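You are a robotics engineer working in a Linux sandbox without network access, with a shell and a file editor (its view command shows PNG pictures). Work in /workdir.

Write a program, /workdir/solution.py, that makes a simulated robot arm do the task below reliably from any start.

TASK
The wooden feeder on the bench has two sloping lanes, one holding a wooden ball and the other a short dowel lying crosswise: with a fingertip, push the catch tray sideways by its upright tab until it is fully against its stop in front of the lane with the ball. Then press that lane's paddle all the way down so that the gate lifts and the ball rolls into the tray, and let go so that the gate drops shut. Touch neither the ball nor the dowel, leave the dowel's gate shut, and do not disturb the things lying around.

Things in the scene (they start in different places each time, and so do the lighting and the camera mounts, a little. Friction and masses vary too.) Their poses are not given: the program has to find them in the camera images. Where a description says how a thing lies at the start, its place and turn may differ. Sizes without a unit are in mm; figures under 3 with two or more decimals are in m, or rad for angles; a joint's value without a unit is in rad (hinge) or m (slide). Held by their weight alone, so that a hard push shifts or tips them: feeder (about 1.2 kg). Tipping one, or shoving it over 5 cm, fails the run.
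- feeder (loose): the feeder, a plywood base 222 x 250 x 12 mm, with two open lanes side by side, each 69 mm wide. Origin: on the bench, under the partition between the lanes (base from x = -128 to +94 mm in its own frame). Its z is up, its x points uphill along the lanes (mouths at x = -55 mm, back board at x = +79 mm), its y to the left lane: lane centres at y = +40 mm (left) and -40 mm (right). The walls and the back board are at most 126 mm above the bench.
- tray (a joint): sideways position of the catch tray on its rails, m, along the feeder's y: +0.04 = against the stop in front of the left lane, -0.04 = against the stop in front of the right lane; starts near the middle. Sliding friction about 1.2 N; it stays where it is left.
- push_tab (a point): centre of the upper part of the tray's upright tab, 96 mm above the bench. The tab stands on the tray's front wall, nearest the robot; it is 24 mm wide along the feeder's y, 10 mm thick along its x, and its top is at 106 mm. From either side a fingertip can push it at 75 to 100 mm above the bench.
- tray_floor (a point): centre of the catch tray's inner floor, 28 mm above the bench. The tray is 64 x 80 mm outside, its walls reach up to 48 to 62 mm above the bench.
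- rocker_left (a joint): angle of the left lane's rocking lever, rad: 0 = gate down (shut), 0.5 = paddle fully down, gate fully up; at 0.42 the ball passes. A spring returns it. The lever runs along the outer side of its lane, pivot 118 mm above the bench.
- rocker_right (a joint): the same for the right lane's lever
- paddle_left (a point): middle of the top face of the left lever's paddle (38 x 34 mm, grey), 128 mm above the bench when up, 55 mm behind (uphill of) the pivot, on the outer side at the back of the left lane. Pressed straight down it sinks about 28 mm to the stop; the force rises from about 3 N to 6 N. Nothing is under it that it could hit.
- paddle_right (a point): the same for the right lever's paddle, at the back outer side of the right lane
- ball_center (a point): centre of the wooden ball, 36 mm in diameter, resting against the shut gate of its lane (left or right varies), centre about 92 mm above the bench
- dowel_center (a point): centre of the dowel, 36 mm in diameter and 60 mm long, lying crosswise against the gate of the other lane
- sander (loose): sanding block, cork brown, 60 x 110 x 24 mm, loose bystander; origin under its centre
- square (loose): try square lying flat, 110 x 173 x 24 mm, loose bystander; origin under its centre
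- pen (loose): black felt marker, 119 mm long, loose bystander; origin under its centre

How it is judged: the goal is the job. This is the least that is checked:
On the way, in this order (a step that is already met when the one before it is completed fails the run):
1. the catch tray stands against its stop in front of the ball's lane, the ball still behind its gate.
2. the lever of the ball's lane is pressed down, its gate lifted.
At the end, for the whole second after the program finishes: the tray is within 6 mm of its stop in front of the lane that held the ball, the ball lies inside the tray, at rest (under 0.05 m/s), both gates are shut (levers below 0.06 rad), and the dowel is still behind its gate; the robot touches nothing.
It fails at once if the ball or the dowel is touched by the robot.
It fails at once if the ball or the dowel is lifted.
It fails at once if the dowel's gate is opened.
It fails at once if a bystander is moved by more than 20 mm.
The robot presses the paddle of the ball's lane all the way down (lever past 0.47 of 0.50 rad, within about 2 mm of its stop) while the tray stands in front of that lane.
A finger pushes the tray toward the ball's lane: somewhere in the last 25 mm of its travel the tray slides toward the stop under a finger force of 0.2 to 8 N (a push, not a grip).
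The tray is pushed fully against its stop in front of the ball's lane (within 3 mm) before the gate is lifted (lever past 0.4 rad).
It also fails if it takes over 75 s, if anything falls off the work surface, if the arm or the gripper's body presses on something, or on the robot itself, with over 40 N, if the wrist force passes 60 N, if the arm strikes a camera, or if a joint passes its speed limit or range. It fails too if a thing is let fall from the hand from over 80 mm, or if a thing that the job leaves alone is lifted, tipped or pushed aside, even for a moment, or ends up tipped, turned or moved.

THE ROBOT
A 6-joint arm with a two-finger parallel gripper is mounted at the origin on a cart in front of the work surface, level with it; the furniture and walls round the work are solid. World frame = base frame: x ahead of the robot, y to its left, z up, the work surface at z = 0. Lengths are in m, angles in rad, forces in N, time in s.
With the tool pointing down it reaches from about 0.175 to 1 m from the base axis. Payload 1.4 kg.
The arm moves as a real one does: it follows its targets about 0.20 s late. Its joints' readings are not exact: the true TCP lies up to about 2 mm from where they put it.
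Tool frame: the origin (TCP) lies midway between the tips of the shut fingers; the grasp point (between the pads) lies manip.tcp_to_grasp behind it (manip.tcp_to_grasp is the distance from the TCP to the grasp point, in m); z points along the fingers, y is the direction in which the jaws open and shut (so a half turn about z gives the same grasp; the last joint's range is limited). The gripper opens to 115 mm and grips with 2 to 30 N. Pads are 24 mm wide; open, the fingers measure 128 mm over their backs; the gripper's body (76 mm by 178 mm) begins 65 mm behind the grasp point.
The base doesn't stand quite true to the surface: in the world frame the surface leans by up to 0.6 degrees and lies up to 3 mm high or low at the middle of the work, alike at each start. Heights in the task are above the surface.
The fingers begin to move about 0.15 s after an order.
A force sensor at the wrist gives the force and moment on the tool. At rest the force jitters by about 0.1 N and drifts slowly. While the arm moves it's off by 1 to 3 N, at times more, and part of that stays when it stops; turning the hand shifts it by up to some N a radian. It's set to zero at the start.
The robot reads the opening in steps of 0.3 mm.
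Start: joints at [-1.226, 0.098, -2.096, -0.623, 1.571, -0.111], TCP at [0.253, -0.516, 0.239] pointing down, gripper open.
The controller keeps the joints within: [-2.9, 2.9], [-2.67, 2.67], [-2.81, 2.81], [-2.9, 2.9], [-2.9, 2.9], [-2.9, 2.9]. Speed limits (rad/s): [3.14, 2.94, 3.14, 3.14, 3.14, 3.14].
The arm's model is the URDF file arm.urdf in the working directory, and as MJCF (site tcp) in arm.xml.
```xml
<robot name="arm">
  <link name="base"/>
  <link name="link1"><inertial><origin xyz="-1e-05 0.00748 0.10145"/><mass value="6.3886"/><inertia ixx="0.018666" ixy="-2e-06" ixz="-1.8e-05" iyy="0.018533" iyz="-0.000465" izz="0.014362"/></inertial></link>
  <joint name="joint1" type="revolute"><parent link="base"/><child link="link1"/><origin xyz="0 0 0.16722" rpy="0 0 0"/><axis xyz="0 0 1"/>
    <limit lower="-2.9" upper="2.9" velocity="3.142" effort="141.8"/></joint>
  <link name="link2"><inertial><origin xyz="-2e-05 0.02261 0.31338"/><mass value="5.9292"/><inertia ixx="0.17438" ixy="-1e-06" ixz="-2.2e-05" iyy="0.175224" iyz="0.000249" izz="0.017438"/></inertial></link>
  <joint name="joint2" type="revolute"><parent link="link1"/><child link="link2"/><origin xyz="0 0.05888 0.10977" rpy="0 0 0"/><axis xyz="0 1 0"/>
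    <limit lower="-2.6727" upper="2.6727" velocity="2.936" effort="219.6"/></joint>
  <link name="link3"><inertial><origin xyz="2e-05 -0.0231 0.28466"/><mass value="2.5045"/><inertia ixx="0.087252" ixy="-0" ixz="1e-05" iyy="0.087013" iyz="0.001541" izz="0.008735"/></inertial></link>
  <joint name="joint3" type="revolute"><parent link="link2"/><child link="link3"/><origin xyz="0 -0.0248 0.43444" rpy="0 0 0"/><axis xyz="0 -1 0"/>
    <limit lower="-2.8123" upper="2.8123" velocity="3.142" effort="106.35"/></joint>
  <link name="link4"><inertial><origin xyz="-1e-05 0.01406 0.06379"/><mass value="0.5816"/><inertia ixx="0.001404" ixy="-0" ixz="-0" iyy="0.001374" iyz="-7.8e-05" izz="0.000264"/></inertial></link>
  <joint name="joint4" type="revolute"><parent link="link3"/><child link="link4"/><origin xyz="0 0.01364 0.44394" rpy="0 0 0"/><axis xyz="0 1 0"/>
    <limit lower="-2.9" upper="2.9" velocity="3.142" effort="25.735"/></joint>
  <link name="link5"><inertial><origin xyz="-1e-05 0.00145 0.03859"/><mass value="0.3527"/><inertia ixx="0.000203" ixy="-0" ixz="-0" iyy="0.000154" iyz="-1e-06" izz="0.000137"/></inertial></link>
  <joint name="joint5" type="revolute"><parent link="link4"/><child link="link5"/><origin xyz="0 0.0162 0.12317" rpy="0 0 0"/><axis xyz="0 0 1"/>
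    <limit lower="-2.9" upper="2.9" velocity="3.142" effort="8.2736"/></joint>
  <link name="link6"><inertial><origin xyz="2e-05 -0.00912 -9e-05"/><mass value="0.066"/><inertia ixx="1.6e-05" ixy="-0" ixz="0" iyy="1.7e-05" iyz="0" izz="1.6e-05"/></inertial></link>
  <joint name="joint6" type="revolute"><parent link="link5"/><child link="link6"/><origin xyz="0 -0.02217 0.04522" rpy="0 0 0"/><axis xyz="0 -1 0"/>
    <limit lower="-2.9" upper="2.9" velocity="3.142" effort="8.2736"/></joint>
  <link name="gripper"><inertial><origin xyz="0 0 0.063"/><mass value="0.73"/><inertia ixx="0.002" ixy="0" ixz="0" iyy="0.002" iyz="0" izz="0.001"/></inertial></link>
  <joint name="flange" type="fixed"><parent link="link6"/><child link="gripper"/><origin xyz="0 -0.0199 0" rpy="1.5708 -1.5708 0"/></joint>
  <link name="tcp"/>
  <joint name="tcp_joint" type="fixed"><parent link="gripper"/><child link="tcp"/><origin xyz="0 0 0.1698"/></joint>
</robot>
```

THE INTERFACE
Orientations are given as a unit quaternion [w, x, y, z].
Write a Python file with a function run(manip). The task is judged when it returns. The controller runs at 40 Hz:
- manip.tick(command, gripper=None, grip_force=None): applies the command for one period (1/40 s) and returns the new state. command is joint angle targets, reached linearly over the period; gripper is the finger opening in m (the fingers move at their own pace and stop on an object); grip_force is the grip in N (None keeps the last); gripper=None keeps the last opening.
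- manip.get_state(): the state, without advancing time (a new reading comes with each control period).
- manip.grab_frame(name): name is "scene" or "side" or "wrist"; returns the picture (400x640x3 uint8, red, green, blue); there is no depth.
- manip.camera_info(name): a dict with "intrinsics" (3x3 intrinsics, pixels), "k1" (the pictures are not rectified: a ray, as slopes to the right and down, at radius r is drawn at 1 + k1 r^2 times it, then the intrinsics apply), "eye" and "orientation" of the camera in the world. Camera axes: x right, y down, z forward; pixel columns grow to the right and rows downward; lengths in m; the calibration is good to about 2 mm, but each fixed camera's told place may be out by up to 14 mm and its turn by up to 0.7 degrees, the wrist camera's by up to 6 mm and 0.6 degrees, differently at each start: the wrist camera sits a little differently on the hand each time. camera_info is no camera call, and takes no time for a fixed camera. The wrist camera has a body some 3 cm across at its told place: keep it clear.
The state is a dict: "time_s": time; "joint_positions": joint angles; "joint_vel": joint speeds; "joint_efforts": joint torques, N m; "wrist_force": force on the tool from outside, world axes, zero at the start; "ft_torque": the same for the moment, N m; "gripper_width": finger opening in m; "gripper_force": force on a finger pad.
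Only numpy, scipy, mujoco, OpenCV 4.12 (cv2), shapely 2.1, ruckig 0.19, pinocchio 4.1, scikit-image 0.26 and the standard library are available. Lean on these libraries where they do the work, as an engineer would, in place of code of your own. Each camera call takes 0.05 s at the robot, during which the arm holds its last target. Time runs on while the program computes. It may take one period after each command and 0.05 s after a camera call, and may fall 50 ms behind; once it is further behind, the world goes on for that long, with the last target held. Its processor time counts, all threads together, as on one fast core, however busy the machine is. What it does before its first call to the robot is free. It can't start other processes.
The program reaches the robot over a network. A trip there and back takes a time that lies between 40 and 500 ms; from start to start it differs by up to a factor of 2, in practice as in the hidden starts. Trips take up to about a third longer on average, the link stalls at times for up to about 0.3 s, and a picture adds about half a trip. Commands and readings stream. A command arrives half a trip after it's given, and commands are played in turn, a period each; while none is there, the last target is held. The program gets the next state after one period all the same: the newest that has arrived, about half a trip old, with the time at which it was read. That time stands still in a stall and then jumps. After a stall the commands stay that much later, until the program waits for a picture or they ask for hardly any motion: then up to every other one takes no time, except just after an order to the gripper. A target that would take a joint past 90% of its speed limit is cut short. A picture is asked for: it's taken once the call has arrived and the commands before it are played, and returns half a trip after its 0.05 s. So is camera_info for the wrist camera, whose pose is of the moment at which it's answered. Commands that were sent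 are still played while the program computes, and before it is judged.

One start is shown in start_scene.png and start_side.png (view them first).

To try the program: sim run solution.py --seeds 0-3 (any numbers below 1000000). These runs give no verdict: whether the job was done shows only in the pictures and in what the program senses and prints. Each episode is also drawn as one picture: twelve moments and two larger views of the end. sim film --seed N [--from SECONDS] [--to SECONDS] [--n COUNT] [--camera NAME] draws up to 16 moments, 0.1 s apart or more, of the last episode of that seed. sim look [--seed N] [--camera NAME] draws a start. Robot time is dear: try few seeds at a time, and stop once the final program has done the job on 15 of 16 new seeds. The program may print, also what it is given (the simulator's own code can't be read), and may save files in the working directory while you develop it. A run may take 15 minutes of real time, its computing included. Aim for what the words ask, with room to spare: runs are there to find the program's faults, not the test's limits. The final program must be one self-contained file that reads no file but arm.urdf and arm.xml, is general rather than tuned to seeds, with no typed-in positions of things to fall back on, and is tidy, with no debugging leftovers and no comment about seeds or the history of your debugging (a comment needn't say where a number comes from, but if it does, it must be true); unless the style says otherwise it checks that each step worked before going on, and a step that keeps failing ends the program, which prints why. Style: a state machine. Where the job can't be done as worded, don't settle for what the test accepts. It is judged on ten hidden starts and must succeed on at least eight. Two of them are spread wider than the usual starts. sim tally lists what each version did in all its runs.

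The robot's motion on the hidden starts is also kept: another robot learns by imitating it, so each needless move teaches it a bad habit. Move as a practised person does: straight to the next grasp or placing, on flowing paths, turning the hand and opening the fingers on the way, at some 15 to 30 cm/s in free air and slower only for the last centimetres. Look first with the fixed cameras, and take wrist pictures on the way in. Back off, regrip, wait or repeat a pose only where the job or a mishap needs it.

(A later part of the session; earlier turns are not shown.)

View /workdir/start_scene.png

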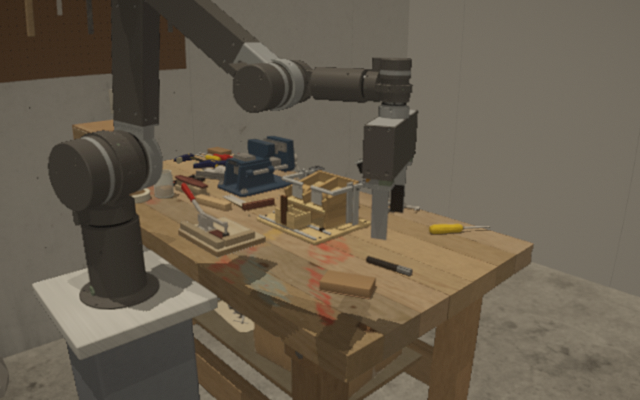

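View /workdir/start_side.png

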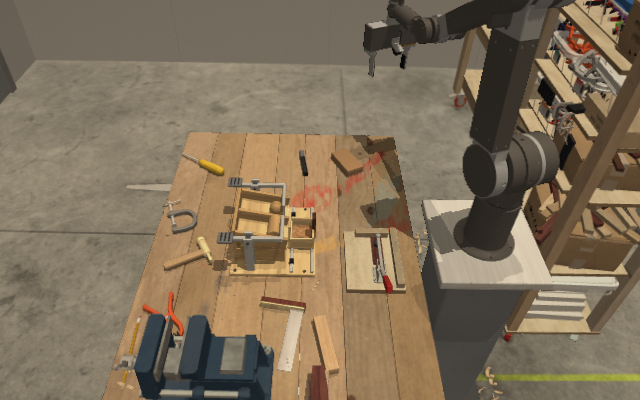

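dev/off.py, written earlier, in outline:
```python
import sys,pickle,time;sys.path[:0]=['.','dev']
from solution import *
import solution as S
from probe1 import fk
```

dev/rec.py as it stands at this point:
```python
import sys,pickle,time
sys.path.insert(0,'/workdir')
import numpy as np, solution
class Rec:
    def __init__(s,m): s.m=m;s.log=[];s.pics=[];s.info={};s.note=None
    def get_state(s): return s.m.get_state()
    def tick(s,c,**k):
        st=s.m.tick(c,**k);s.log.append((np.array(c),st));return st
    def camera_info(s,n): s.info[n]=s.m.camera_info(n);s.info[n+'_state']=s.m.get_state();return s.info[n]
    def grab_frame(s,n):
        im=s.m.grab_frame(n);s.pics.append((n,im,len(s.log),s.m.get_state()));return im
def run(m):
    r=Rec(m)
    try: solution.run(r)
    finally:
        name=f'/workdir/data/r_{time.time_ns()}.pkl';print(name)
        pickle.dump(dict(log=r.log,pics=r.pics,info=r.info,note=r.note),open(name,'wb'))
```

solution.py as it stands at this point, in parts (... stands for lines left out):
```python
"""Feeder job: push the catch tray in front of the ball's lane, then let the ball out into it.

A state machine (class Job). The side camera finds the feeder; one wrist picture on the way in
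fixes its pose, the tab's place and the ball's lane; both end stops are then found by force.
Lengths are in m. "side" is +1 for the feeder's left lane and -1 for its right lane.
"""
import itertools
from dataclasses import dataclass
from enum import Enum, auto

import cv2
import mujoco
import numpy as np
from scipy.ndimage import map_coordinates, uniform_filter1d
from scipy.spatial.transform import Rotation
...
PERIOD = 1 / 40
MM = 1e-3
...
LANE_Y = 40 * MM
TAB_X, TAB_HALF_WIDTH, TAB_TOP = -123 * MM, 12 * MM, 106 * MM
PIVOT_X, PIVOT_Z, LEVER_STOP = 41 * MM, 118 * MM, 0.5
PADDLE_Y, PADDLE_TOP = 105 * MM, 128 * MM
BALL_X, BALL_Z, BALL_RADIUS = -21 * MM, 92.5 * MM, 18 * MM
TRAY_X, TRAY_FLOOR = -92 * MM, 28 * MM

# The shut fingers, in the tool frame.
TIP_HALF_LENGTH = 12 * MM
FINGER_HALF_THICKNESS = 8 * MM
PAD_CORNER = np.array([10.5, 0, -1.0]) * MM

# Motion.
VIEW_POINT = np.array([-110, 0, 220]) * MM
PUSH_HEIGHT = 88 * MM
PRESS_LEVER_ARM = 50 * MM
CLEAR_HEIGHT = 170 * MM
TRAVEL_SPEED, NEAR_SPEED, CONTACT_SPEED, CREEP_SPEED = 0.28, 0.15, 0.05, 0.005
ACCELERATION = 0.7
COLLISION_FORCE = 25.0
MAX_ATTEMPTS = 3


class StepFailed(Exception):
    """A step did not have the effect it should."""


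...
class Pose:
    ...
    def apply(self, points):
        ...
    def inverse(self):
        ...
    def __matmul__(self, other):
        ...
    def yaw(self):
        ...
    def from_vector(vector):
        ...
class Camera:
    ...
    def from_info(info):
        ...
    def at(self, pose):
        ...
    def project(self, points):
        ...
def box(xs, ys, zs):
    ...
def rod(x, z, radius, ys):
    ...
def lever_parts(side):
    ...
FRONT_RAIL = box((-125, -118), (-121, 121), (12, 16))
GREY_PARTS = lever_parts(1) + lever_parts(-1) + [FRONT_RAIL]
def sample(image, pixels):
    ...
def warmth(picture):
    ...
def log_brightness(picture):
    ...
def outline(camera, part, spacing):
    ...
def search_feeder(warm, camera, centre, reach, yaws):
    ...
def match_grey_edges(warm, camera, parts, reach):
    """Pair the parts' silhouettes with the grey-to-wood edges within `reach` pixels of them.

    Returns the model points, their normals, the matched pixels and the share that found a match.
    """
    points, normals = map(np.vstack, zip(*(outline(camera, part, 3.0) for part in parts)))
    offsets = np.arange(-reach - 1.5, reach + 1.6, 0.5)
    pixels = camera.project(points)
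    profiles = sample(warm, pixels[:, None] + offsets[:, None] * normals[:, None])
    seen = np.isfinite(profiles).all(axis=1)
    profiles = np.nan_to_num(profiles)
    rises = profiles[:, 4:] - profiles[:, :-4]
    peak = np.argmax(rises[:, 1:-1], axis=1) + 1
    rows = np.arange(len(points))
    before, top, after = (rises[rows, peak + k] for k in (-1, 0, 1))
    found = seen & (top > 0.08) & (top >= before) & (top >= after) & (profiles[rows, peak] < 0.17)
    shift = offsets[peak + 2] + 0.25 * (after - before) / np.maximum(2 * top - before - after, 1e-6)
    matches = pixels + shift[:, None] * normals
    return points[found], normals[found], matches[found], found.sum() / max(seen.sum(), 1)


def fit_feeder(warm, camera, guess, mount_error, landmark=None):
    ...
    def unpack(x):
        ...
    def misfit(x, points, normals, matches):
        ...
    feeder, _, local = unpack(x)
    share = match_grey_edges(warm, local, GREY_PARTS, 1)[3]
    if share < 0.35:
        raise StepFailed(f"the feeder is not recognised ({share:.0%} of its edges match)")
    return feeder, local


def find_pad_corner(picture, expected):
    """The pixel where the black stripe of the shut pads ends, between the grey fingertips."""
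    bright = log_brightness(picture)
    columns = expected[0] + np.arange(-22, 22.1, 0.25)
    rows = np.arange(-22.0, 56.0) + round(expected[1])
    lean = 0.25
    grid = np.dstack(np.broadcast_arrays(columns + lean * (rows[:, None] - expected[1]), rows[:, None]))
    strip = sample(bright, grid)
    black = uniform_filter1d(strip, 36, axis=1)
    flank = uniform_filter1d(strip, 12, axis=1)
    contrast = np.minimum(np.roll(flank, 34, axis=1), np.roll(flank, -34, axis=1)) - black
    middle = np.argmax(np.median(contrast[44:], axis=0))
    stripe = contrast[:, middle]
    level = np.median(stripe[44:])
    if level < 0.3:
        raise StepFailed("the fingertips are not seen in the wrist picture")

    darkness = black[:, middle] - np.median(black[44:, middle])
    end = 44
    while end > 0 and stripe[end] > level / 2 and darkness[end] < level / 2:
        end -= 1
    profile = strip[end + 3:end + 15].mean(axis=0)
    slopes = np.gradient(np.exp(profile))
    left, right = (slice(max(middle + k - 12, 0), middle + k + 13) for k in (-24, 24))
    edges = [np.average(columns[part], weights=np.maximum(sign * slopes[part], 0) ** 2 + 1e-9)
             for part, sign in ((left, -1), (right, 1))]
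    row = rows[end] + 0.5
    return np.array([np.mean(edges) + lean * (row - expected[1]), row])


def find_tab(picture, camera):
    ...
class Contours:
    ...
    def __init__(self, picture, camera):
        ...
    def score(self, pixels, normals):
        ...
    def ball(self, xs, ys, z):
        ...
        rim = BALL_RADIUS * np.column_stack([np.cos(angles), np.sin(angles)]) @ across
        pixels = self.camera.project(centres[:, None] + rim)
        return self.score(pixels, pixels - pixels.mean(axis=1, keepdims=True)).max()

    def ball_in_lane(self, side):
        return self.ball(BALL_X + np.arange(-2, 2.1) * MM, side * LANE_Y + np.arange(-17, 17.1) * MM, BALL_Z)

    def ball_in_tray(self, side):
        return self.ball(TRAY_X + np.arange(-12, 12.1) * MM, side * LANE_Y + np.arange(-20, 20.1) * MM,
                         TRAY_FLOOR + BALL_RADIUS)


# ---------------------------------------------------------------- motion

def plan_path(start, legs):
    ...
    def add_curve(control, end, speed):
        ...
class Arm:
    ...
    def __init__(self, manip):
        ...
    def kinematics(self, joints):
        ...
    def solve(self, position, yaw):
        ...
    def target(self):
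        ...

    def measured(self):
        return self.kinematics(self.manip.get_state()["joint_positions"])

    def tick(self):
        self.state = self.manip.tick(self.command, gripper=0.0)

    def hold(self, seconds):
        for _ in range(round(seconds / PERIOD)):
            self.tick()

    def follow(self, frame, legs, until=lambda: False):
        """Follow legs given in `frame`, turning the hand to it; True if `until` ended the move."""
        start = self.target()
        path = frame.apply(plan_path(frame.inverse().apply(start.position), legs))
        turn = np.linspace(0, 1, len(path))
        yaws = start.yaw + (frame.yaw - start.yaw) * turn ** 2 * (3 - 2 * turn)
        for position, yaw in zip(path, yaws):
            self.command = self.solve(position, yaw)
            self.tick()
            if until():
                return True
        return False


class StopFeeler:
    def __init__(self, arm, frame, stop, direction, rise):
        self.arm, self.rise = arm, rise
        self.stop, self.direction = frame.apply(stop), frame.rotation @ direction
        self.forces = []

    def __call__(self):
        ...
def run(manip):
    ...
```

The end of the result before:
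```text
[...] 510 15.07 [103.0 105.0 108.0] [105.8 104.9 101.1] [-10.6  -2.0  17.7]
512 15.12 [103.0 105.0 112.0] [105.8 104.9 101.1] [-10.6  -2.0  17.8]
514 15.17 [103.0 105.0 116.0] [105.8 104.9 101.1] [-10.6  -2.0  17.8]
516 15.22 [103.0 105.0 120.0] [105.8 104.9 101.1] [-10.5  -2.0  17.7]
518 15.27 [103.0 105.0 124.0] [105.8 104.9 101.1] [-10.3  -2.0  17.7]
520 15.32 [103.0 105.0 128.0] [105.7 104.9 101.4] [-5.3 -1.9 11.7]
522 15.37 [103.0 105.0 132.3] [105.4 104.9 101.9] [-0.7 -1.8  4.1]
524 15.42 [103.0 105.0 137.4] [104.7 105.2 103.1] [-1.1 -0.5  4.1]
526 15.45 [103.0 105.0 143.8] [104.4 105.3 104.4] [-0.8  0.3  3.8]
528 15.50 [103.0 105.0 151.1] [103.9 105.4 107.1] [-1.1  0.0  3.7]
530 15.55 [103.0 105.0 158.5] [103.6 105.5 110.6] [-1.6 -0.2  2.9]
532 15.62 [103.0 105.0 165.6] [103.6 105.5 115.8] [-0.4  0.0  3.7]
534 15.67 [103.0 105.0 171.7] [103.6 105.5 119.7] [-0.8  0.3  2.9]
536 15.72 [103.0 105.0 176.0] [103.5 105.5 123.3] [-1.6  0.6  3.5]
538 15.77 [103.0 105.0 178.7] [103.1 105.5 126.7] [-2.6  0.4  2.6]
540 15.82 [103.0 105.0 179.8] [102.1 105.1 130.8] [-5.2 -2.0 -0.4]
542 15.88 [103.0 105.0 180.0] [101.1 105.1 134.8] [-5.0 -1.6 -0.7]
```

```bash
cd /workdir; cat > dev/pics.py <<'E'
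import sys,pickle,cv2,numpy as np
rows=[]
for f in sys.argv[1:]:
    d=pickle.load(open(f,'rb'));r=[]
    for n,im,k,s in d['pics'][1:]:
        r.append(im[:,120:520] if n=='wrist' else cv2.resize(im[150:283,210:343],(400,400),interpolation=cv2.INTER_CUBIC))
    rows+= [np.hstack(r[:3]),np.hstack(r[3:6])]
cv2.imwrite('/tmp/m.png',np.vstack(rows)[...,::-1])
E
python dev/pics.py data/r_*
```

View /tmp/m.png

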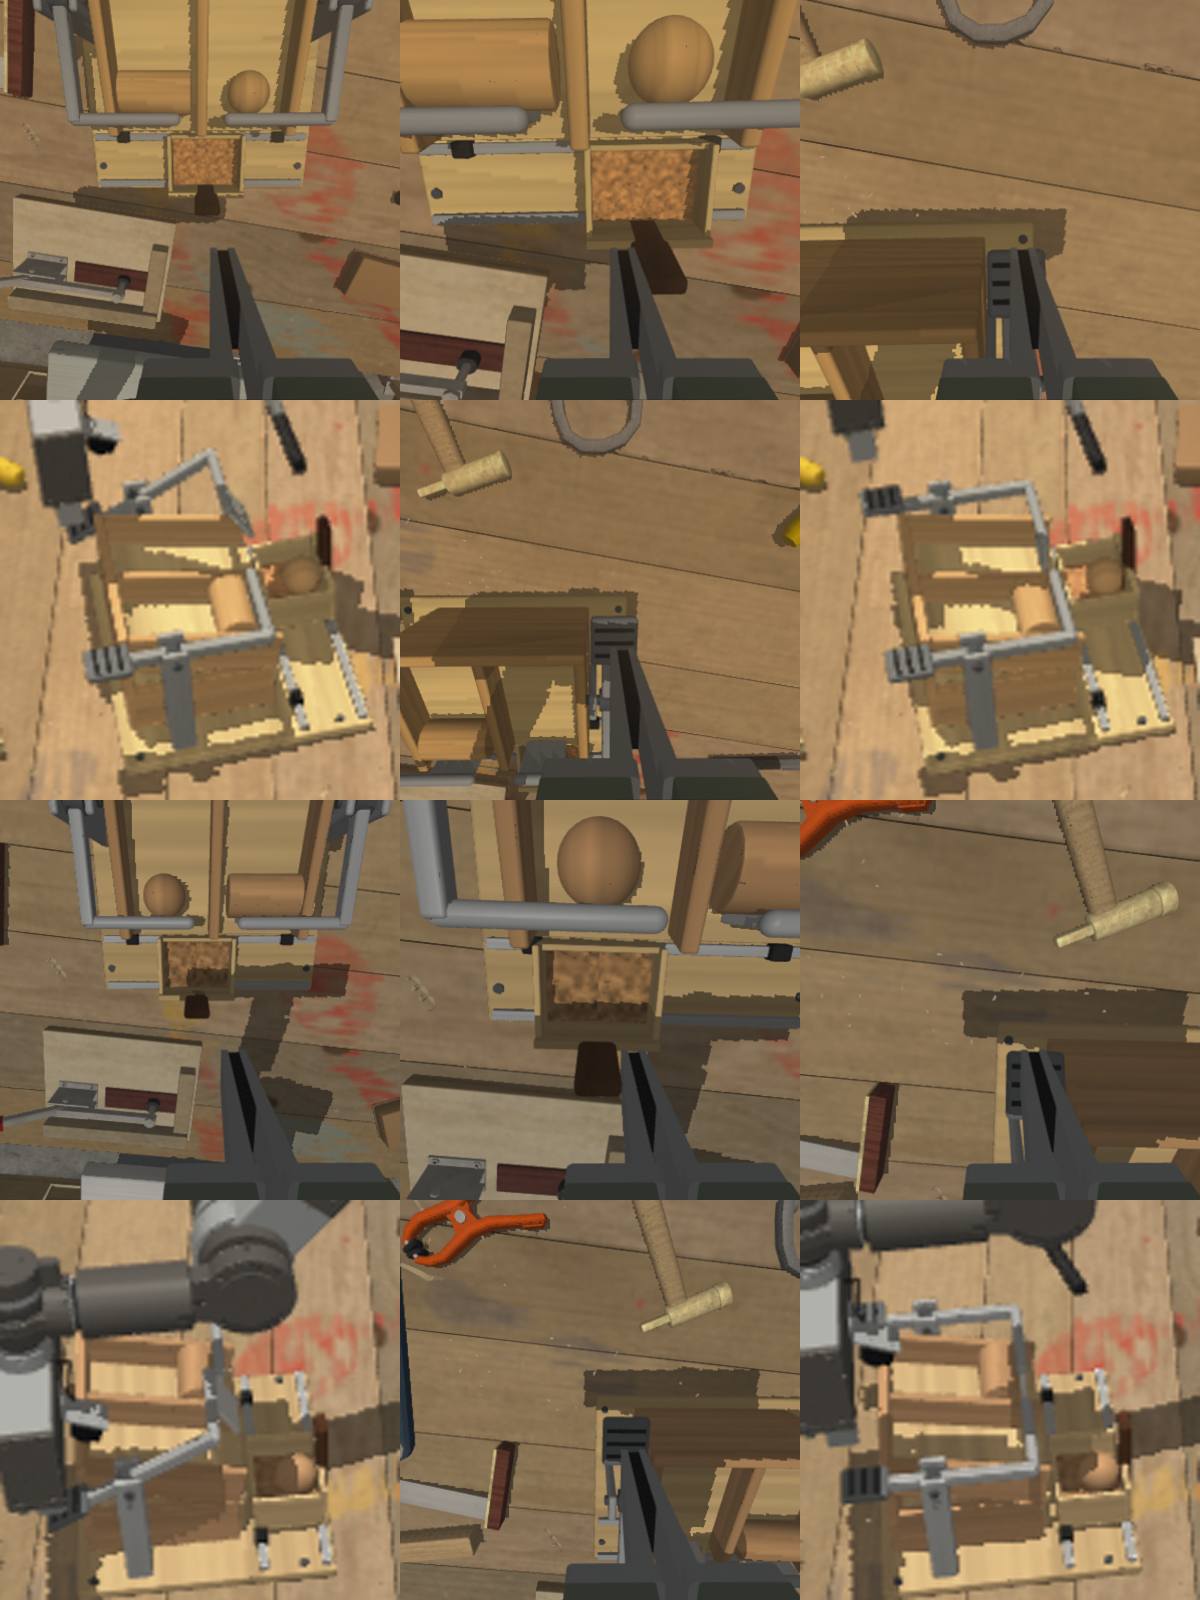

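```bash
cd /workdir; mkdir -p data/looks; time (for s in $(seq 100 199); do p=$(sim look --seed $s --camera side | awk '{print $2}'); mv $p data/looks/s$s.png; done)
cat > dev/many.py <<'E'
import sys,pickle,glob;sys.path[:0]=['.','dev']
from off import *
f,o,l=pickle.load(open('data/survey.pkl','rb'));cam=Camera.from_info(f['side'][1]);rows=[];out=[]
for p in sorted(glob.glob('data/looks/s*.png')):
    im=cv2.imread(p)[...,::-1];w=warmth(im);g=search_feeder(w,cam,(.6,0),.4,np.radians(np.arange(-48,49,4)))
    try:F,v=fit_feeder(w,cam,g,7e-3)
    except StepFailed as e: print(p,e);continue
    C=Contours(im,v);a,b=C.ball_in_lane(1),C.ball_in_lane(-1)
    gw=sample(w,v.project(np.array([[0,.1,.122],[0,-.1,.122],[-.042,.08,.122],[.096,.105,.128]]))).mean()
    rows.append([int(p[-7:-4]),*F.position[:2]*1e3,np.degrees(F.yaw),match_grey_edges(w,v,GREY_PARTS,1)[3],max(a,b),min(a,b),gw,np.median(w[280:330,340:400]),C.ball_in_tray(1),C.ball_in_tray(-1)])
    u=v.project([0,0,.06]).astype(int)*2;out.append(draw(im,v,GREY_PARTS,2)[u[1]-140:u[1]+140,u[0]-150:u[0]+150])
r=np.array(rows);print(r.min(0),r.max(0),r.mean(0),sep='\n');i=np.r_[np.argsort(r[:,4])[:8],np.argsort(r[:,2])[:4],np.argsort(r[:,5]-r[:,6])[:4]];print(r[i])
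cv2.imwrite('/tmp/m.png',np.vstack([np.hstack([out[j] for j in i[k:k+4]]) for k in (0,4,8,12)]))
E
python dev/many.py
```

View /tmp/m.png

```text
[ 100.    482.3  -203.9   -11.99    0.59    0.45    0.12   -0.02    0.15    0.15    0.16]
[199.   609.21  62.36  11.88   0.77   0.85   0.58   0.11   0.25   0.57   0.57]
[149.5  557.29 -73.51  -1.06   0.72   0.66   0.35   0.04   0.21   0.36   0.32]
[[ 183.    561.91 -109.1   -10.32    0.59    0.58    0.39    0.11    0.22    0.24    0.57]
 [ 166.    482.3  -160.53    4.7     0.63    0.68    0.3     0.06    0.2     0.43    0.3 ]
 [ 123.    553.83 -202.5    -6.85    0.63    0.45    0.35    0.02    0.2     0.45    0.44]
 [ 144.    509.33 -203.9    -8.93    0.65    0.6     0.33    0.03    0.21    0.33    0.32]
 [ 129.    550.9  -150.58   -7.47    0.65    0.64    0.33    0.03    0.2     0.56    0.42]
 [ 153.    513.08 -160.24    4.53    0.66    0.58    0.33    0.04    0.21    0.37    0.26]
 [ 119.    593.33  -30.04   -8.73    0.66    0.68    0.4     0.01    0.19    0.27    0.36]
 [ 141.    560.68   40.61   -6.65    0.67    0.68    0.25    0.07    0.23    0.26    0.24]
 [ 144.    509.33 -203.9    -8.93    0.65    0.6     0.33    0.03    0.21    0.33    0.32]
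 [ 123.    553.83 -202.5    -6.85    0.63    0.45    0.35    0.02    0.2     0.45    0.44]
 [ 148.    505.05 -183.65    4.16    0.75    0.65    0.27    0.04    0.2     0.56    0.34]
 [ 150.    524.13 -180.94   -0.38    0.7     0.7     0.32   -0.      0.19    0.3     0.2 ]
 [ 123.    553.83 -202.5    -6.85    0.63    0.45    0.35    0.02    0.2     0.45    0.44]
 [ 184.    534.92   31.59    4.12    0.74    0.7     0.58    0.06    0.23    0.37    0.34]
 [ 114.    582.98 -125.6     6.94    0.73    0.54    0.4     0.04    0.21    0.34    0.24]
 [ 186.    560.38  -38.31    2.67    0.77    0.64    0.5     0.06    0.21    0.43    0.39]]

real	4m12.873s
user	0m2.443s
sys	0m0.713s
```

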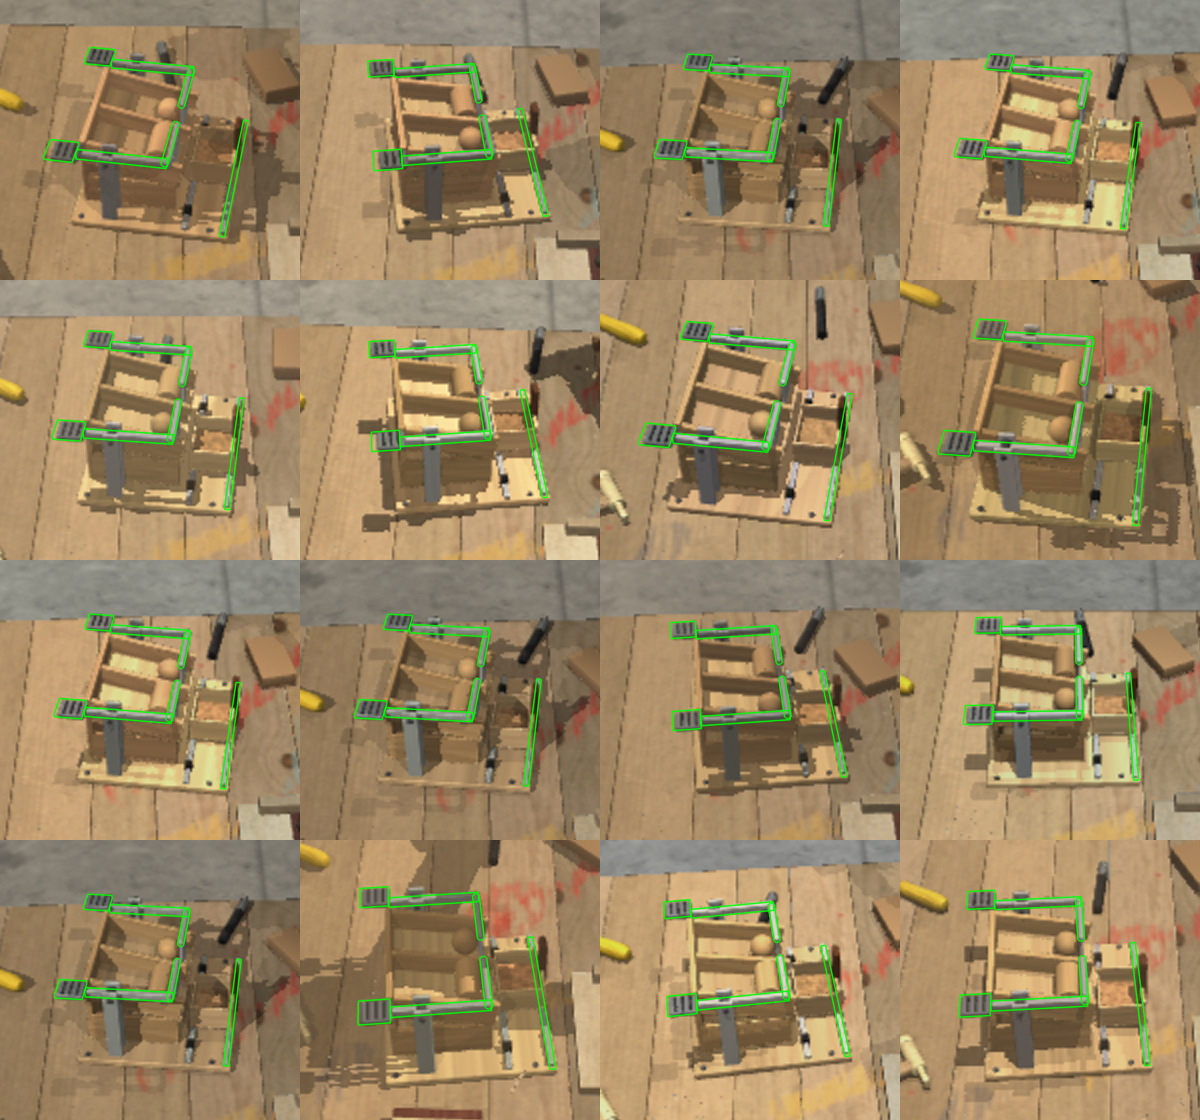

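```bash
cd /workdir; python - <<'E'
s=open('solution.py').read()
s=s[:s.index('class StopFeeler:')]
s=s.replace('import itertools\n','import itertools\nfrom collections import Counter\n')
s=s.replace("PAD_CORNER = np.array([10.5, 0, -1.0]) * MM","PAD_CORNER = np.array([10.5, 0.8, -1.0]) * MM  # where the pads' black stripe is seen to end")
s=s.replace("(profiles[rows, peak] < 0.17)","(profiles[rows, peak] < 0.2)")
s=s.replace("""TRAVEL_SPEED, NEAR_SPEED, CONTACT_SPEED, CREEP_SPEED = 0.28, 0.15, 0.05, 0.005
ACCELERATION = 0.7
COLLISION_FORCE = 25.0
""","""TRAVEL_SPEED, NEAR_SPEED, CONTACT_SPEED = 0.28, 0.15, 0.06
ACCELERATION = 0.7
SETTLE_TIME = 0.45
BALL_EXIT_TIME = 0.2
COLLISION_FORCE = 30.0
""")
s=s.replace('''    def hold(self, seconds):
        for _ in range(round(seconds / PERIOD)):
            self.tick()
''','''    def hold(self, seconds, until=lambda: False):
        """Keep the last target; True if `until` ended the wait."""
        for _ in range(round(seconds / PERIOD)):
            self.tick()
            if until():
                return True
        return False
''')
s=s.replace('''            self.tick()
            if until():
                return True
        return False


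''','''            self.tick()
            if until():
                return True
        return False


''')
s+='''class Stroke:
    """A push along `direction` to an end stop expected at `stop`, both in `frame`.

    The readings come late, so the last millimetres are crept. The stop is felt as a rise of the
    force over its level just before, which cancels the sensor's drift and the moving part's own load.
    """

    def __init__(self, arm, frame, stop, direction, creep_from, creep_to, creep_speed, rise):
        self.arm, self.frame, self.rise = arm, frame, rise
        self.legs = [(stop + creep_from * direction, CONTACT_SPEED, 0), (stop + creep_to * direction, creep_speed, 0)]
        self.stop, self.direction = frame.apply(stop), frame.rotation @ direction
        self.before, self.latest = [], []

    def stop_felt(self):
        force = -self.arm.state["wrist_force"] @ self.direction
        if np.linalg.norm(self.arm.state["wrist_force"]) > COLLISION_FORCE:
            raise StepFailed("the finger ran into something")
        self.latest = self.latest[-2:] + [force]
        if (self.arm.measured().position - self.stop) @ self.direction < -2.5 * MM:
            self.before = self.before[-11:] + [force]
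            return False
        return min(self.latest) > np.median(self.before) + self.rise

    def run(self, approach):
        """Follow the approach legs on into the stroke; True if the stop was felt."""
        return (self.arm.follow(self.frame, approach + self.legs, self.stop_felt)
                or self.arm.hold(0.6, self.stop_felt))


# ---------------------------------------------------------------- the job

class State(Enum):
    LOCATE = auto()
    SURVEY = auto()
    PUSH_TRAY = auto()
    PRESS_PADDLE = auto()
    RELEASE = auto()
    CONFIRM = auto()
    DONE = auto()
    GAVE_UP = auto()


class Job:
    """Each state's method does its step, checks it and returns the next state, or raises StepFailed."""

    def __init__(self, manip):
        self.manip = manip
        self.arm = Arm(manip)
        self.side_camera = Camera.from_info(manip.camera_info("side"))
        self.wrist_camera = Camera.from_info(manip.camera_info("wrist"))
        self.wrist_mount = self.arm.measured().inverse() @ self.wrist_camera.pose
        self.feeder = None
        self.side_guess = None
        self.side_scores = None
        self.side = None
        self.tray = None
        self.back_off = np.zeros(3)

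    def run(self):
        steps = {State.LOCATE: self.locate, State.SURVEY: self.survey, State.PUSH_TRAY: self.push_tray,
                 State.PRESS_PADDLE: self.press_paddle, State.RELEASE: self.release, State.CONFIRM: self.confirm}
        state, failures = State.LOCATE, Counter()
        while state in steps:
            try:
                state = steps[state]()
            except StepFailed as reason:
                failures[state] += 1
                print(f"{state.name} failed ({failures[state]} of {MAX_ATTEMPTS}): {reason}")
                if failures[state] == MAX_ATTEMPTS:
                    state = State.GAVE_UP
                elif state in (State.LOCATE, State.SURVEY):
                    state = State.LOCATE
                else:
                    state = State.SURVEY
        if state is State.DONE:
            print("Done: the ball is in the tray and the gate is shut.")
        else:
            if self.feeder is not None:
                self.arm.follow(self.feeder, self.way_out())
            print("Gave up: the step above keeps failing.")

    def way_out(self):
        """Legs that take the finger off what it last pushed and up to the clear height."""
        here = self.feeder.inverse().apply(self.arm.target().position)
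        if here[2] > CLEAR_HEIGHT - MM:
            return []
        free = here + self.back_off
        return [(free, 1.5 * CONTACT_SPEED, 5 * MM), (np.r_[free[:2], CLEAR_HEIGHT], NEAR_SPEED, 40 * MM)]

    def locate(self):
        """Find the feeder with the side camera."""
        picture = self.manip.grab_frame("side")
        warm = warmth(picture)
        self.side_guess = search_feeder(warm, self.side_camera, WORK_CENTRE, WORK_REACH,
                                        np.radians(np.arange(-48, 49, 4)))
        self.feeder, view = fit_feeder(warm, self.side_camera, self.side_guess, 7 * MM)
        contours = Contours(picture, view)
        self.side_scores = {side: contours.ball_in_lane(side) for side in (1, -1)}
        return State.SURVEY

    def survey(self):
        """Go above the tab, measure everything in a wrist picture and see what is left to do."""
        self.arm.follow(self.feeder, self.way_out() + [(VIEW_POINT, TRAVEL_SPEED, 0)])
        self.arm.hold(SETTLE_TIME)
        picture = self.manip.grab_frame("wrist")
        tool = self.arm.measured()
        camera = self.wrist_camera.at(tool @ self.wrist_mount)
        warm = warmth(picture)
        corner = tool.apply(PAD_CORNER)
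        landmark = (corner, find_pad_corner(picture, camera.project(corner)))
        guess = search_feeder(warm, camera, self.feeder.position, 45 * MM, self.feeder.yaw + np.radians([-3, 0, 3]))
        self.feeder, view = fit_feeder(warm, camera, guess, 3 * MM, landmark)
        self.tray = find_tab(picture, view)

        contours = Contours(picture, view)
        if self.side is None:
            left, right = (2 * contours.ball_in_lane(side) + self.side_scores[side] for side in (1, -1))
            if abs(left - right) < 0.25:
                raise StepFailed("the ball cannot be told from the dowel")
            self.side = 1 if left > right else -1
            print(f"The ball is in the {'left' if self.side > 0 else 'right'} lane; "
                  f"the tray stands at {self.tray / MM:.0f} mm.")
        elif contours.ball_in_lane(self.side) < 0.55:
            if contours.ball_in_tray(self.tray) < 0.5 or not gate_is_shut(warm, view, self.side):
                raise StepFailed("the ball has left its lane, but is not seen in the tray behind a shut gate")
            return State.DONE
        return State.PRESS_PADDLE if self.side * self.tray > LANE_Y - 1.6 * MM else State.PUSH_TRAY

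    def push_tray(self):
        """Come down beside the tab and push it sideways until the tray meets its stop."""
        direction = np.array([0, self.side, 0])
        contact = TAB_HALF_WIDTH + FINGER_HALF_THICKNESS
        start = np.array([TAB_X, self.tray, PUSH_HEIGHT]) - (contact + 11 * MM) * direction
        stop = np.array([TAB_X, self.side * LANE_Y, PUSH_HEIGHT]) - contact * direction
        approach = [(np.r_[start[:2], TAB_TOP + 30 * MM], TRAVEL_SPEED, 25 * MM), (start, 0.1, 10 * MM)]
        self.back_off = -10 * MM * direction
        # The loose feeder itself gives way at about twice the tray's friction, hence the small rise.
        stroke = Stroke(self.arm, self.feeder, stop, direction, -1.5 * MM, 3 * MM, creep_speed=3 * MM, rise=0.7)
        if not stroke.run(approach):
            raise StepFailed("the tray's stop was not felt")
        return State.PRESS_PADDLE

    def press_paddle(self):
        """Press the paddle to its stop; the fingertip's near edge rides on it as it tilts."""
        x, y = PIVOT_X + PRESS_LEVER_ARM + TIP_HALF_LENGTH, self.side * PADDLE_Y
        z = PIVOT_Z + (PADDLE_TOP - PIVOT_Z) / np.cos(LEVER_STOP) - PRESS_LEVER_ARM * np.tan(LEVER_STOP)
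        approach = self.way_out() + [((x, y, CLEAR_HEIGHT), TRAVEL_SPEED, 25 * MM),
                                     ((x, y, PADDLE_TOP + 6 * MM), NEAR_SPEED, 0)]
        self.back_off = np.array([0, 0, PADDLE_TOP + 6 * MM - z])
        stroke = Stroke(self.arm, self.feeder, np.array([x, y, z]), np.array([0, 0, -1]),
                        1 * MM, 9 * MM, creep_speed=5 * MM, rise=3.0)
        if not stroke.run(approach):
            raise StepFailed("the paddle's stop was not felt")
        self.arm.hold(BALL_EXIT_TIME)
        return State.RELEASE

    def release(self):
        """Let the paddle up gently and lift clear of it."""
        self.arm.follow(self.feeder, self.way_out())
        return State.CONFIRM

    def confirm(self):
        """See with the side camera that the ball went from its lane to the tray and the gate is shut."""
        picture = self.manip.grab_frame("side")
        warm = warmth(picture)
        _, view = fit_feeder(warm, self.side_camera, self.side_guess, 7 * MM)
        contours = Contours(picture, view)
        if not gate_is_shut(warm, view, self.side):
            raise StepFailed("the gate is not seen shut")
        if contours.ball_in_tray(self.side * LANE_Y) < contours.ball_in_lane(self.side):
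            raise StepFailed("the ball is not seen in the tray")
        return State.DONE


def run(manip):
    Job(manip).run()
'''
s=s.replace('''    def ball_in_tray(self, side):
        return self.ball(TRAY_X + np.arange(-12, 12.1) * MM, side * LANE_Y + np.arange(-20, 20.1) * MM,
                         TRAY_FLOOR + BALL_RADIUS)''','''    def ball_in_tray(self, tray):
        return self.ball(TRAY_X + np.arange(-12, 12.1) * MM, tray + np.arange(-20, 20.1) * MM,
                         TRAY_FLOOR + BALL_RADIUS)''')
s=s.replace('''def find_pad_corner(''','''def gate_is_shut(warm, camera, side):
    """Whether the lever's arm and gate bar are seen where they lie at rest."""
    return match_grey_edges(warm, camera, lever_parts(side)[1:], 1)[3] > 0.35


def find_pad_corner(''')
s=s.replace("# Motion.\n","# The part of the arm's workspace that is searched for the feeder.\nWORK_CENTRE, WORK_REACH = (0.6, 0.0), 0.4\n\n# Motion.\n")
open('solution.py','w').write(s)
s=open('dev/rec.py').read()
s=s.replace("try: solution.run(r)","j=solution.Job(r)\n    try: j.run()").replace("    finally:\n","    finally:\n        r.note=dict(feeder=(j.feeder.rotation,j.feeder.position),side=j.side,tray=j.tray)\n")
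open('dev/rec.py','w').write(s)
E
cat > dev/sum.py <<'E'
import sys,pickle,glob;sys.path[:0]=['.','dev']
from off import *
out=[]
for f in sys.argv[1:]:
    d=pickle.load(open(f,'rb'));F=Pose(*d['note']['feeder']);I=F.inverse();sd=d['note']['side']
    M=np.array([I.apply(fk(s['joint_positions'])[0]) for c,s in d['log']])*1e3;W=np.array([I.rotation@s['wrist_force'] for c,s in d['log']])
    a=np.where((M[:,2]<92)&(M[:,0]<-100))[0];y=M[a,1]*sd-20;a=a[:np.argmax(y)+1];y=y[:len(a)];fy=-W[a,1]*sd
    b=np.median(fy[y<-2.5][-12:]);k=np.where((y>-2.5)&(fy>b+.7))[0]
    txt=f'{f[-12:-4]} side {sd:2d} tray {d["note"]["tray"]*1e3:5.1f} | stop at {y[k[0]] if len(k) else np.nan:4.1f} went {y.max():4.1f} pre {np.max(fy[(y>-2.5)][:max(1,k[0]-np.argmax(y>-2.5))])-b if len(k) else 0:4.1f} step {np.median(fy[-5:])-b:3.1f} slide {b-np.median(-W[a[0]-8:a[0],1]*sd):3.1f}'
    a=np.where((M[:,2]<135)&(M[:,0]>80))[0];z=102.1-M[a,2];a=a[:np.argmax(z)+1];z=z[:len(a)];fz=W[a,2];b=np.median(fz[z<-2.5][-12:]);k=np.where((z>-2.5)&(fz>b+1.8))[0]
    txt+=f' | pad stop {z[k[0]] if len(k) else np.nan:4.1f} went {z.max():4.1f} F {b:3.1f}->{fz.max():4.1f}'
    cam=Camera.from_info(d['info']['side']);S_=[p[1] for p in d['pics'] if p[0]=='side'];w=warmth(S_[0]);g=search_feeder(w,cam,(.6,0),.4,np.radians(np.arange(-48,49,4)))
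    F0,v0=fit_feeder(w,cam,g,7e-3);w1=warmth(S_[-1]);F1,v1=fit_feeder(w1,cam,g,7e-3);C0=Contours(S_[0],v0);C1=Contours(S_[-1],v1)
    txt+=f' | turn {np.degrees(F1.yaw-F0.yaw):4.1f} lane {C0.ball_in_lane(sd):.2f}->{C1.ball_in_lane(sd):.2f} tray {C1.ball_in_tray(sd*.04):.2f} gate {match_grey_edges(w1,v1,lever_parts(sd)[1:],1)[3]:.2f}'
    n,im,k,s=[p for p in d['pics'] if p[0]=='wrist'][0]
    wc=Camera.from_info(d['info']['wrist']);T=lambda q:Pose(*fk(q)[::-1]);tool=T(s['joint_positions']);cam=wc.at(tool@(T(d['info']['wrist_state']['joint_positions']).inverse()@wc.pose))
    c=tool.apply(PAD_CORNER);px=find_pad_corner(im,cam.project(c));w=warmth(im);Fw,v=fit_feeder(w,cam,(*F.position[:2],F.yaw),3e-3,(c,px));C=Contours(im,v)
    txt+=f' | px {px-cam.project(c)} share {match_grey_edges(w,v,GREY_PARTS,1)[3]:.2f} ball {C.ball_in_lane(sd):.2f}/{C.ball_in_lane(-sd):.2f} z {Fw.position[2]*1e3:.1f}'
    print(txt)
    u=v1.project([-.03,0,.06]).astype(int);o=draw(im,v,GREY_PARTS+[box((-128,-118),(-12,12),(72,106))+[0,d['note']['tray'],0]],1);cv2.circle(o,tuple(px.round().astype(int).tolist()),1,(0,0,255),-1)
    out.append(np.hstack([o[:300,170:470],cv2.resize(S_[-1][u[1]-60:u[1]+60,u[0]-60:u[0]+60,::-1],(300,300),interpolation=cv2.INTER_CUBIC)]))
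out+=[out[0]*0]*(-len(out)%3)
cv2.imwrite('/tmp/m.png',np.vstack([np.hstack(out[i:i+3]) for i in range(0,len(out),3)]))
E
mkdir -p data/old; mv data/r_* data/old; sim run dev/rec.py --seeds 123,144,183,141,184,166; python dev/sum.py data/r_*
```

View /tmp/m.png

```text
seed 123: ran (12.81 s, 0.07 s of it while the program computed)
  peaks (forces smoothed over 0.04 s; joint_speed as a share of its limit): {'wrist_N': 17.13, 'joint_speed': 0.23}
  printed:
    numpy/_core/fromnumeric.py:3860: RuntimeWarning: Mean of empty slice.
      return _methods._mean(a, axis=axis, dtype=dtype,
    numpy/_core/_methods.py:144: RuntimeWarning: invalid value encountered in scalar divide
      ret = ret.dtype.type(ret / rcount)
    The ball is in the right lane; the tray stands at 10 mm.
    Done: the ball is in the tray and the gate is shut.
    /workdir/data/r_1799214747497916339.pkl
seed 144: ran (11.74 s, 0.07 s of it while the program computed)
  peaks (forces smoothed over 0.04 s; joint_speed as a share of its limit): {'wrist_N': 20.55, 'joint_speed': 0.26}
  printed:
    numpy/_core/fromnumeric.py:3860: RuntimeWarning: Mean of empty slice.
      return _methods._mean(a, axis=axis, dtype=dtype,
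    numpy/_core/_methods.py:144: RuntimeWarning: invalid value encountered in scalar divide
      ret = ret.dtype.type(ret / rcount)
    The ball is in the right lane; the tray stands at -10 mm.
    Done: the ball is in the tray and the gate is shut.
    /workdir/data/r_1799214745351670251.pkl
seed 183: ran (11.96 s, 0.07 s of it while the program computed)
  peaks (forces smoothed over 0.04 s; joint_speed as a share of its limit): {'wrist_N': 16.3, 'joint_speed': 0.23}
  printed:
    numpy/_core/fromnumeric.py:3860: RuntimeWarning: Mean of empty slice.
      return _methods._mean(a, axis=axis, dtype=dtype,
    numpy/_core/_methods.py:144: RuntimeWarning: invalid value encountered in scalar divide
      ret = ret.dtype.type(ret / rcount)
    The ball is in the right lane; the tray stands at -12 mm.
    Done: the ball is in the tray and the gate is shut.
    /workdir/data/r_1799214744511794219.pkl
seed 141: ran (13.97 s, 0.07 s of it while the program computed)
  peaks (forces smoothed over 0.04 s; joint_speed as a share of its limit): {'wrist_N': 16.71, 'joint_speed': 0.24}
  printed:
    numpy/_core/fromnumeric.py:3860: RuntimeWarning: Mean of empty slice.
      return _methods._mean(a, axis=axis, dtype=dtype,
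    numpy/_core/_methods.py:144: RuntimeWarning: invalid value encountered in scalar divide
      ret = ret.dtype.type(ret / rcount)
    The ball is in the left lane; the tray stands at -13 mm.
    Done: the ball is in the tray and the gate is shut.
    /workdir/data/r_1799214747213466505.pkl
seed 184: ran (15.05 s, 0.05 s of it while the program computed)
  peaks (forces smoothed over 0.04 s; joint_speed as a share of its limit): {'wrist_N': 16.97, 'joint_speed': 0.24}
  printed:
    numpy/_core/fromnumeric.py:3860: RuntimeWarning: Mean of empty slice.
      return _methods._mean(a, axis=axis, dtype=dtype,
    numpy/_core/_methods.py:144: RuntimeWarning: invalid value encountered in scalar divide
      ret = ret.dtype.type(ret / rcount)
    The ball is in the right lane; the tray stands at -16 mm.
    CONFIRM failed (1 of 3): the ball is not seen in the tray
    Done: the ball is in the tray and the gate is shut.
    /workdir/data/r_1799214760147354138.pkl
seed 166: ran (12.67 s, 0.05 s of it while the program computed)
  peaks (forces smoothed over 0.04 s; joint_speed as a share of its limit): {'wrist_N': 20.27, 'joint_speed': 0.23}
  printed:
    numpy/_core/fromnumeric.py:3860: RuntimeWarning: Mean of empty slice.
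      return _methods._mean(a, axis=axis, dtype=dtype,
    numpy/_core/_methods.py:144: RuntimeWarning: invalid value encountered in scalar divide
      ret = ret.dtype.type(ret / rcount)
    The ball is in the left lane; the tray stands at -12 mm.
    Done: the ball is in the tray and the gate is shut.
    /workdir/data/r_1799214759686734092.pkl
seed 123 drawn, picture: /workdir/pics/film_11_123.png
seed 141 drawn, picture: /workdir/pics/film_11_141.png
seed 144 drawn, picture: /workdir/pics/film_11_144.png
seed 166 drawn, picture: /workdir/pics/film_11_166.png
seed 183 drawn, picture: /workdir/pics/film_11_183.png
seed 184 drawn, picture: /workdir/pics/film_11_184.png
6 run
11794219 side -1 tray -12.5 | stop at -0.3 went  1.0 pre  0.0 step 2.3 slide 1.1 | pad stop -0.3 went  0.7 F 6.6->15.5 | turn -0.4 lane 0.61->0.23 tray 0.49 gate 0.76 | px [-5.5   6.48] share 0.70 ball 0.64/0.39 z 0.8
51670251 side -1 tray -10.5 | stop at -0.7 went  0.7 pre -0.1 step 1.7 slide 1.4 | pad stop -2.2 went -0.9 F 7.4->20.0 | turn -0.4 lane 0.61->0.31 tray 0.50 gate 0.82 | px [-2.61 -4.54] share 0.73 ball 0.87/0.46 z -0.9
13466505 side  1 tray -13.0 | stop at  0.2 went  2.0 pre  0.1 step 1.0 slide 1.1 | pad stop  1.6 went  2.8 F 5.8->16.4 | turn  0.7 lane 0.67->0.39 tray 0.71 gate 0.79 | px [ 4.7  10.47] share 0.66 ball 0.71/0.38 z 1.7
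97916339 side -1 tray  10.0 | stop at -0.1 went  1.2 pre  0.6 step 1.7 slide 0.8 | pad stop  1.1 went  2.3 F 5.5->16.3 | turn -0.4 lane 0.45->0.24 tray 0.39 gate 0.81 | px [-0.23  4.49] share 0.62 ball 0.74/0.39 z 2.0
86734092 side  1 tray -11.5 | stop at  1.1 went  2.3 pre  0.5 step 1.3 slide 1.1 | pad stop -1.5 went -0.0 F 7.1->20.1 | turn  1.2 lane 0.72->0.24 tray 0.68 gate 0.72 | px [ 5.7  -3.51] share 0.76 ball 0.78/0.43 z -0.3
47354138 side -1 tray -39.5 | stop at  1.2 went  2.7 pre  0.1 step 0.8 slide 1.4 | pad stop  0.9 went  2.2 F 6.2->16.2 | turn -0.7 lane 0.71->0.52 tray 0.33 gate 0.85 | px [-2.65  0.45] share 0.71 ball 0.89/0.40 z 1.1
```

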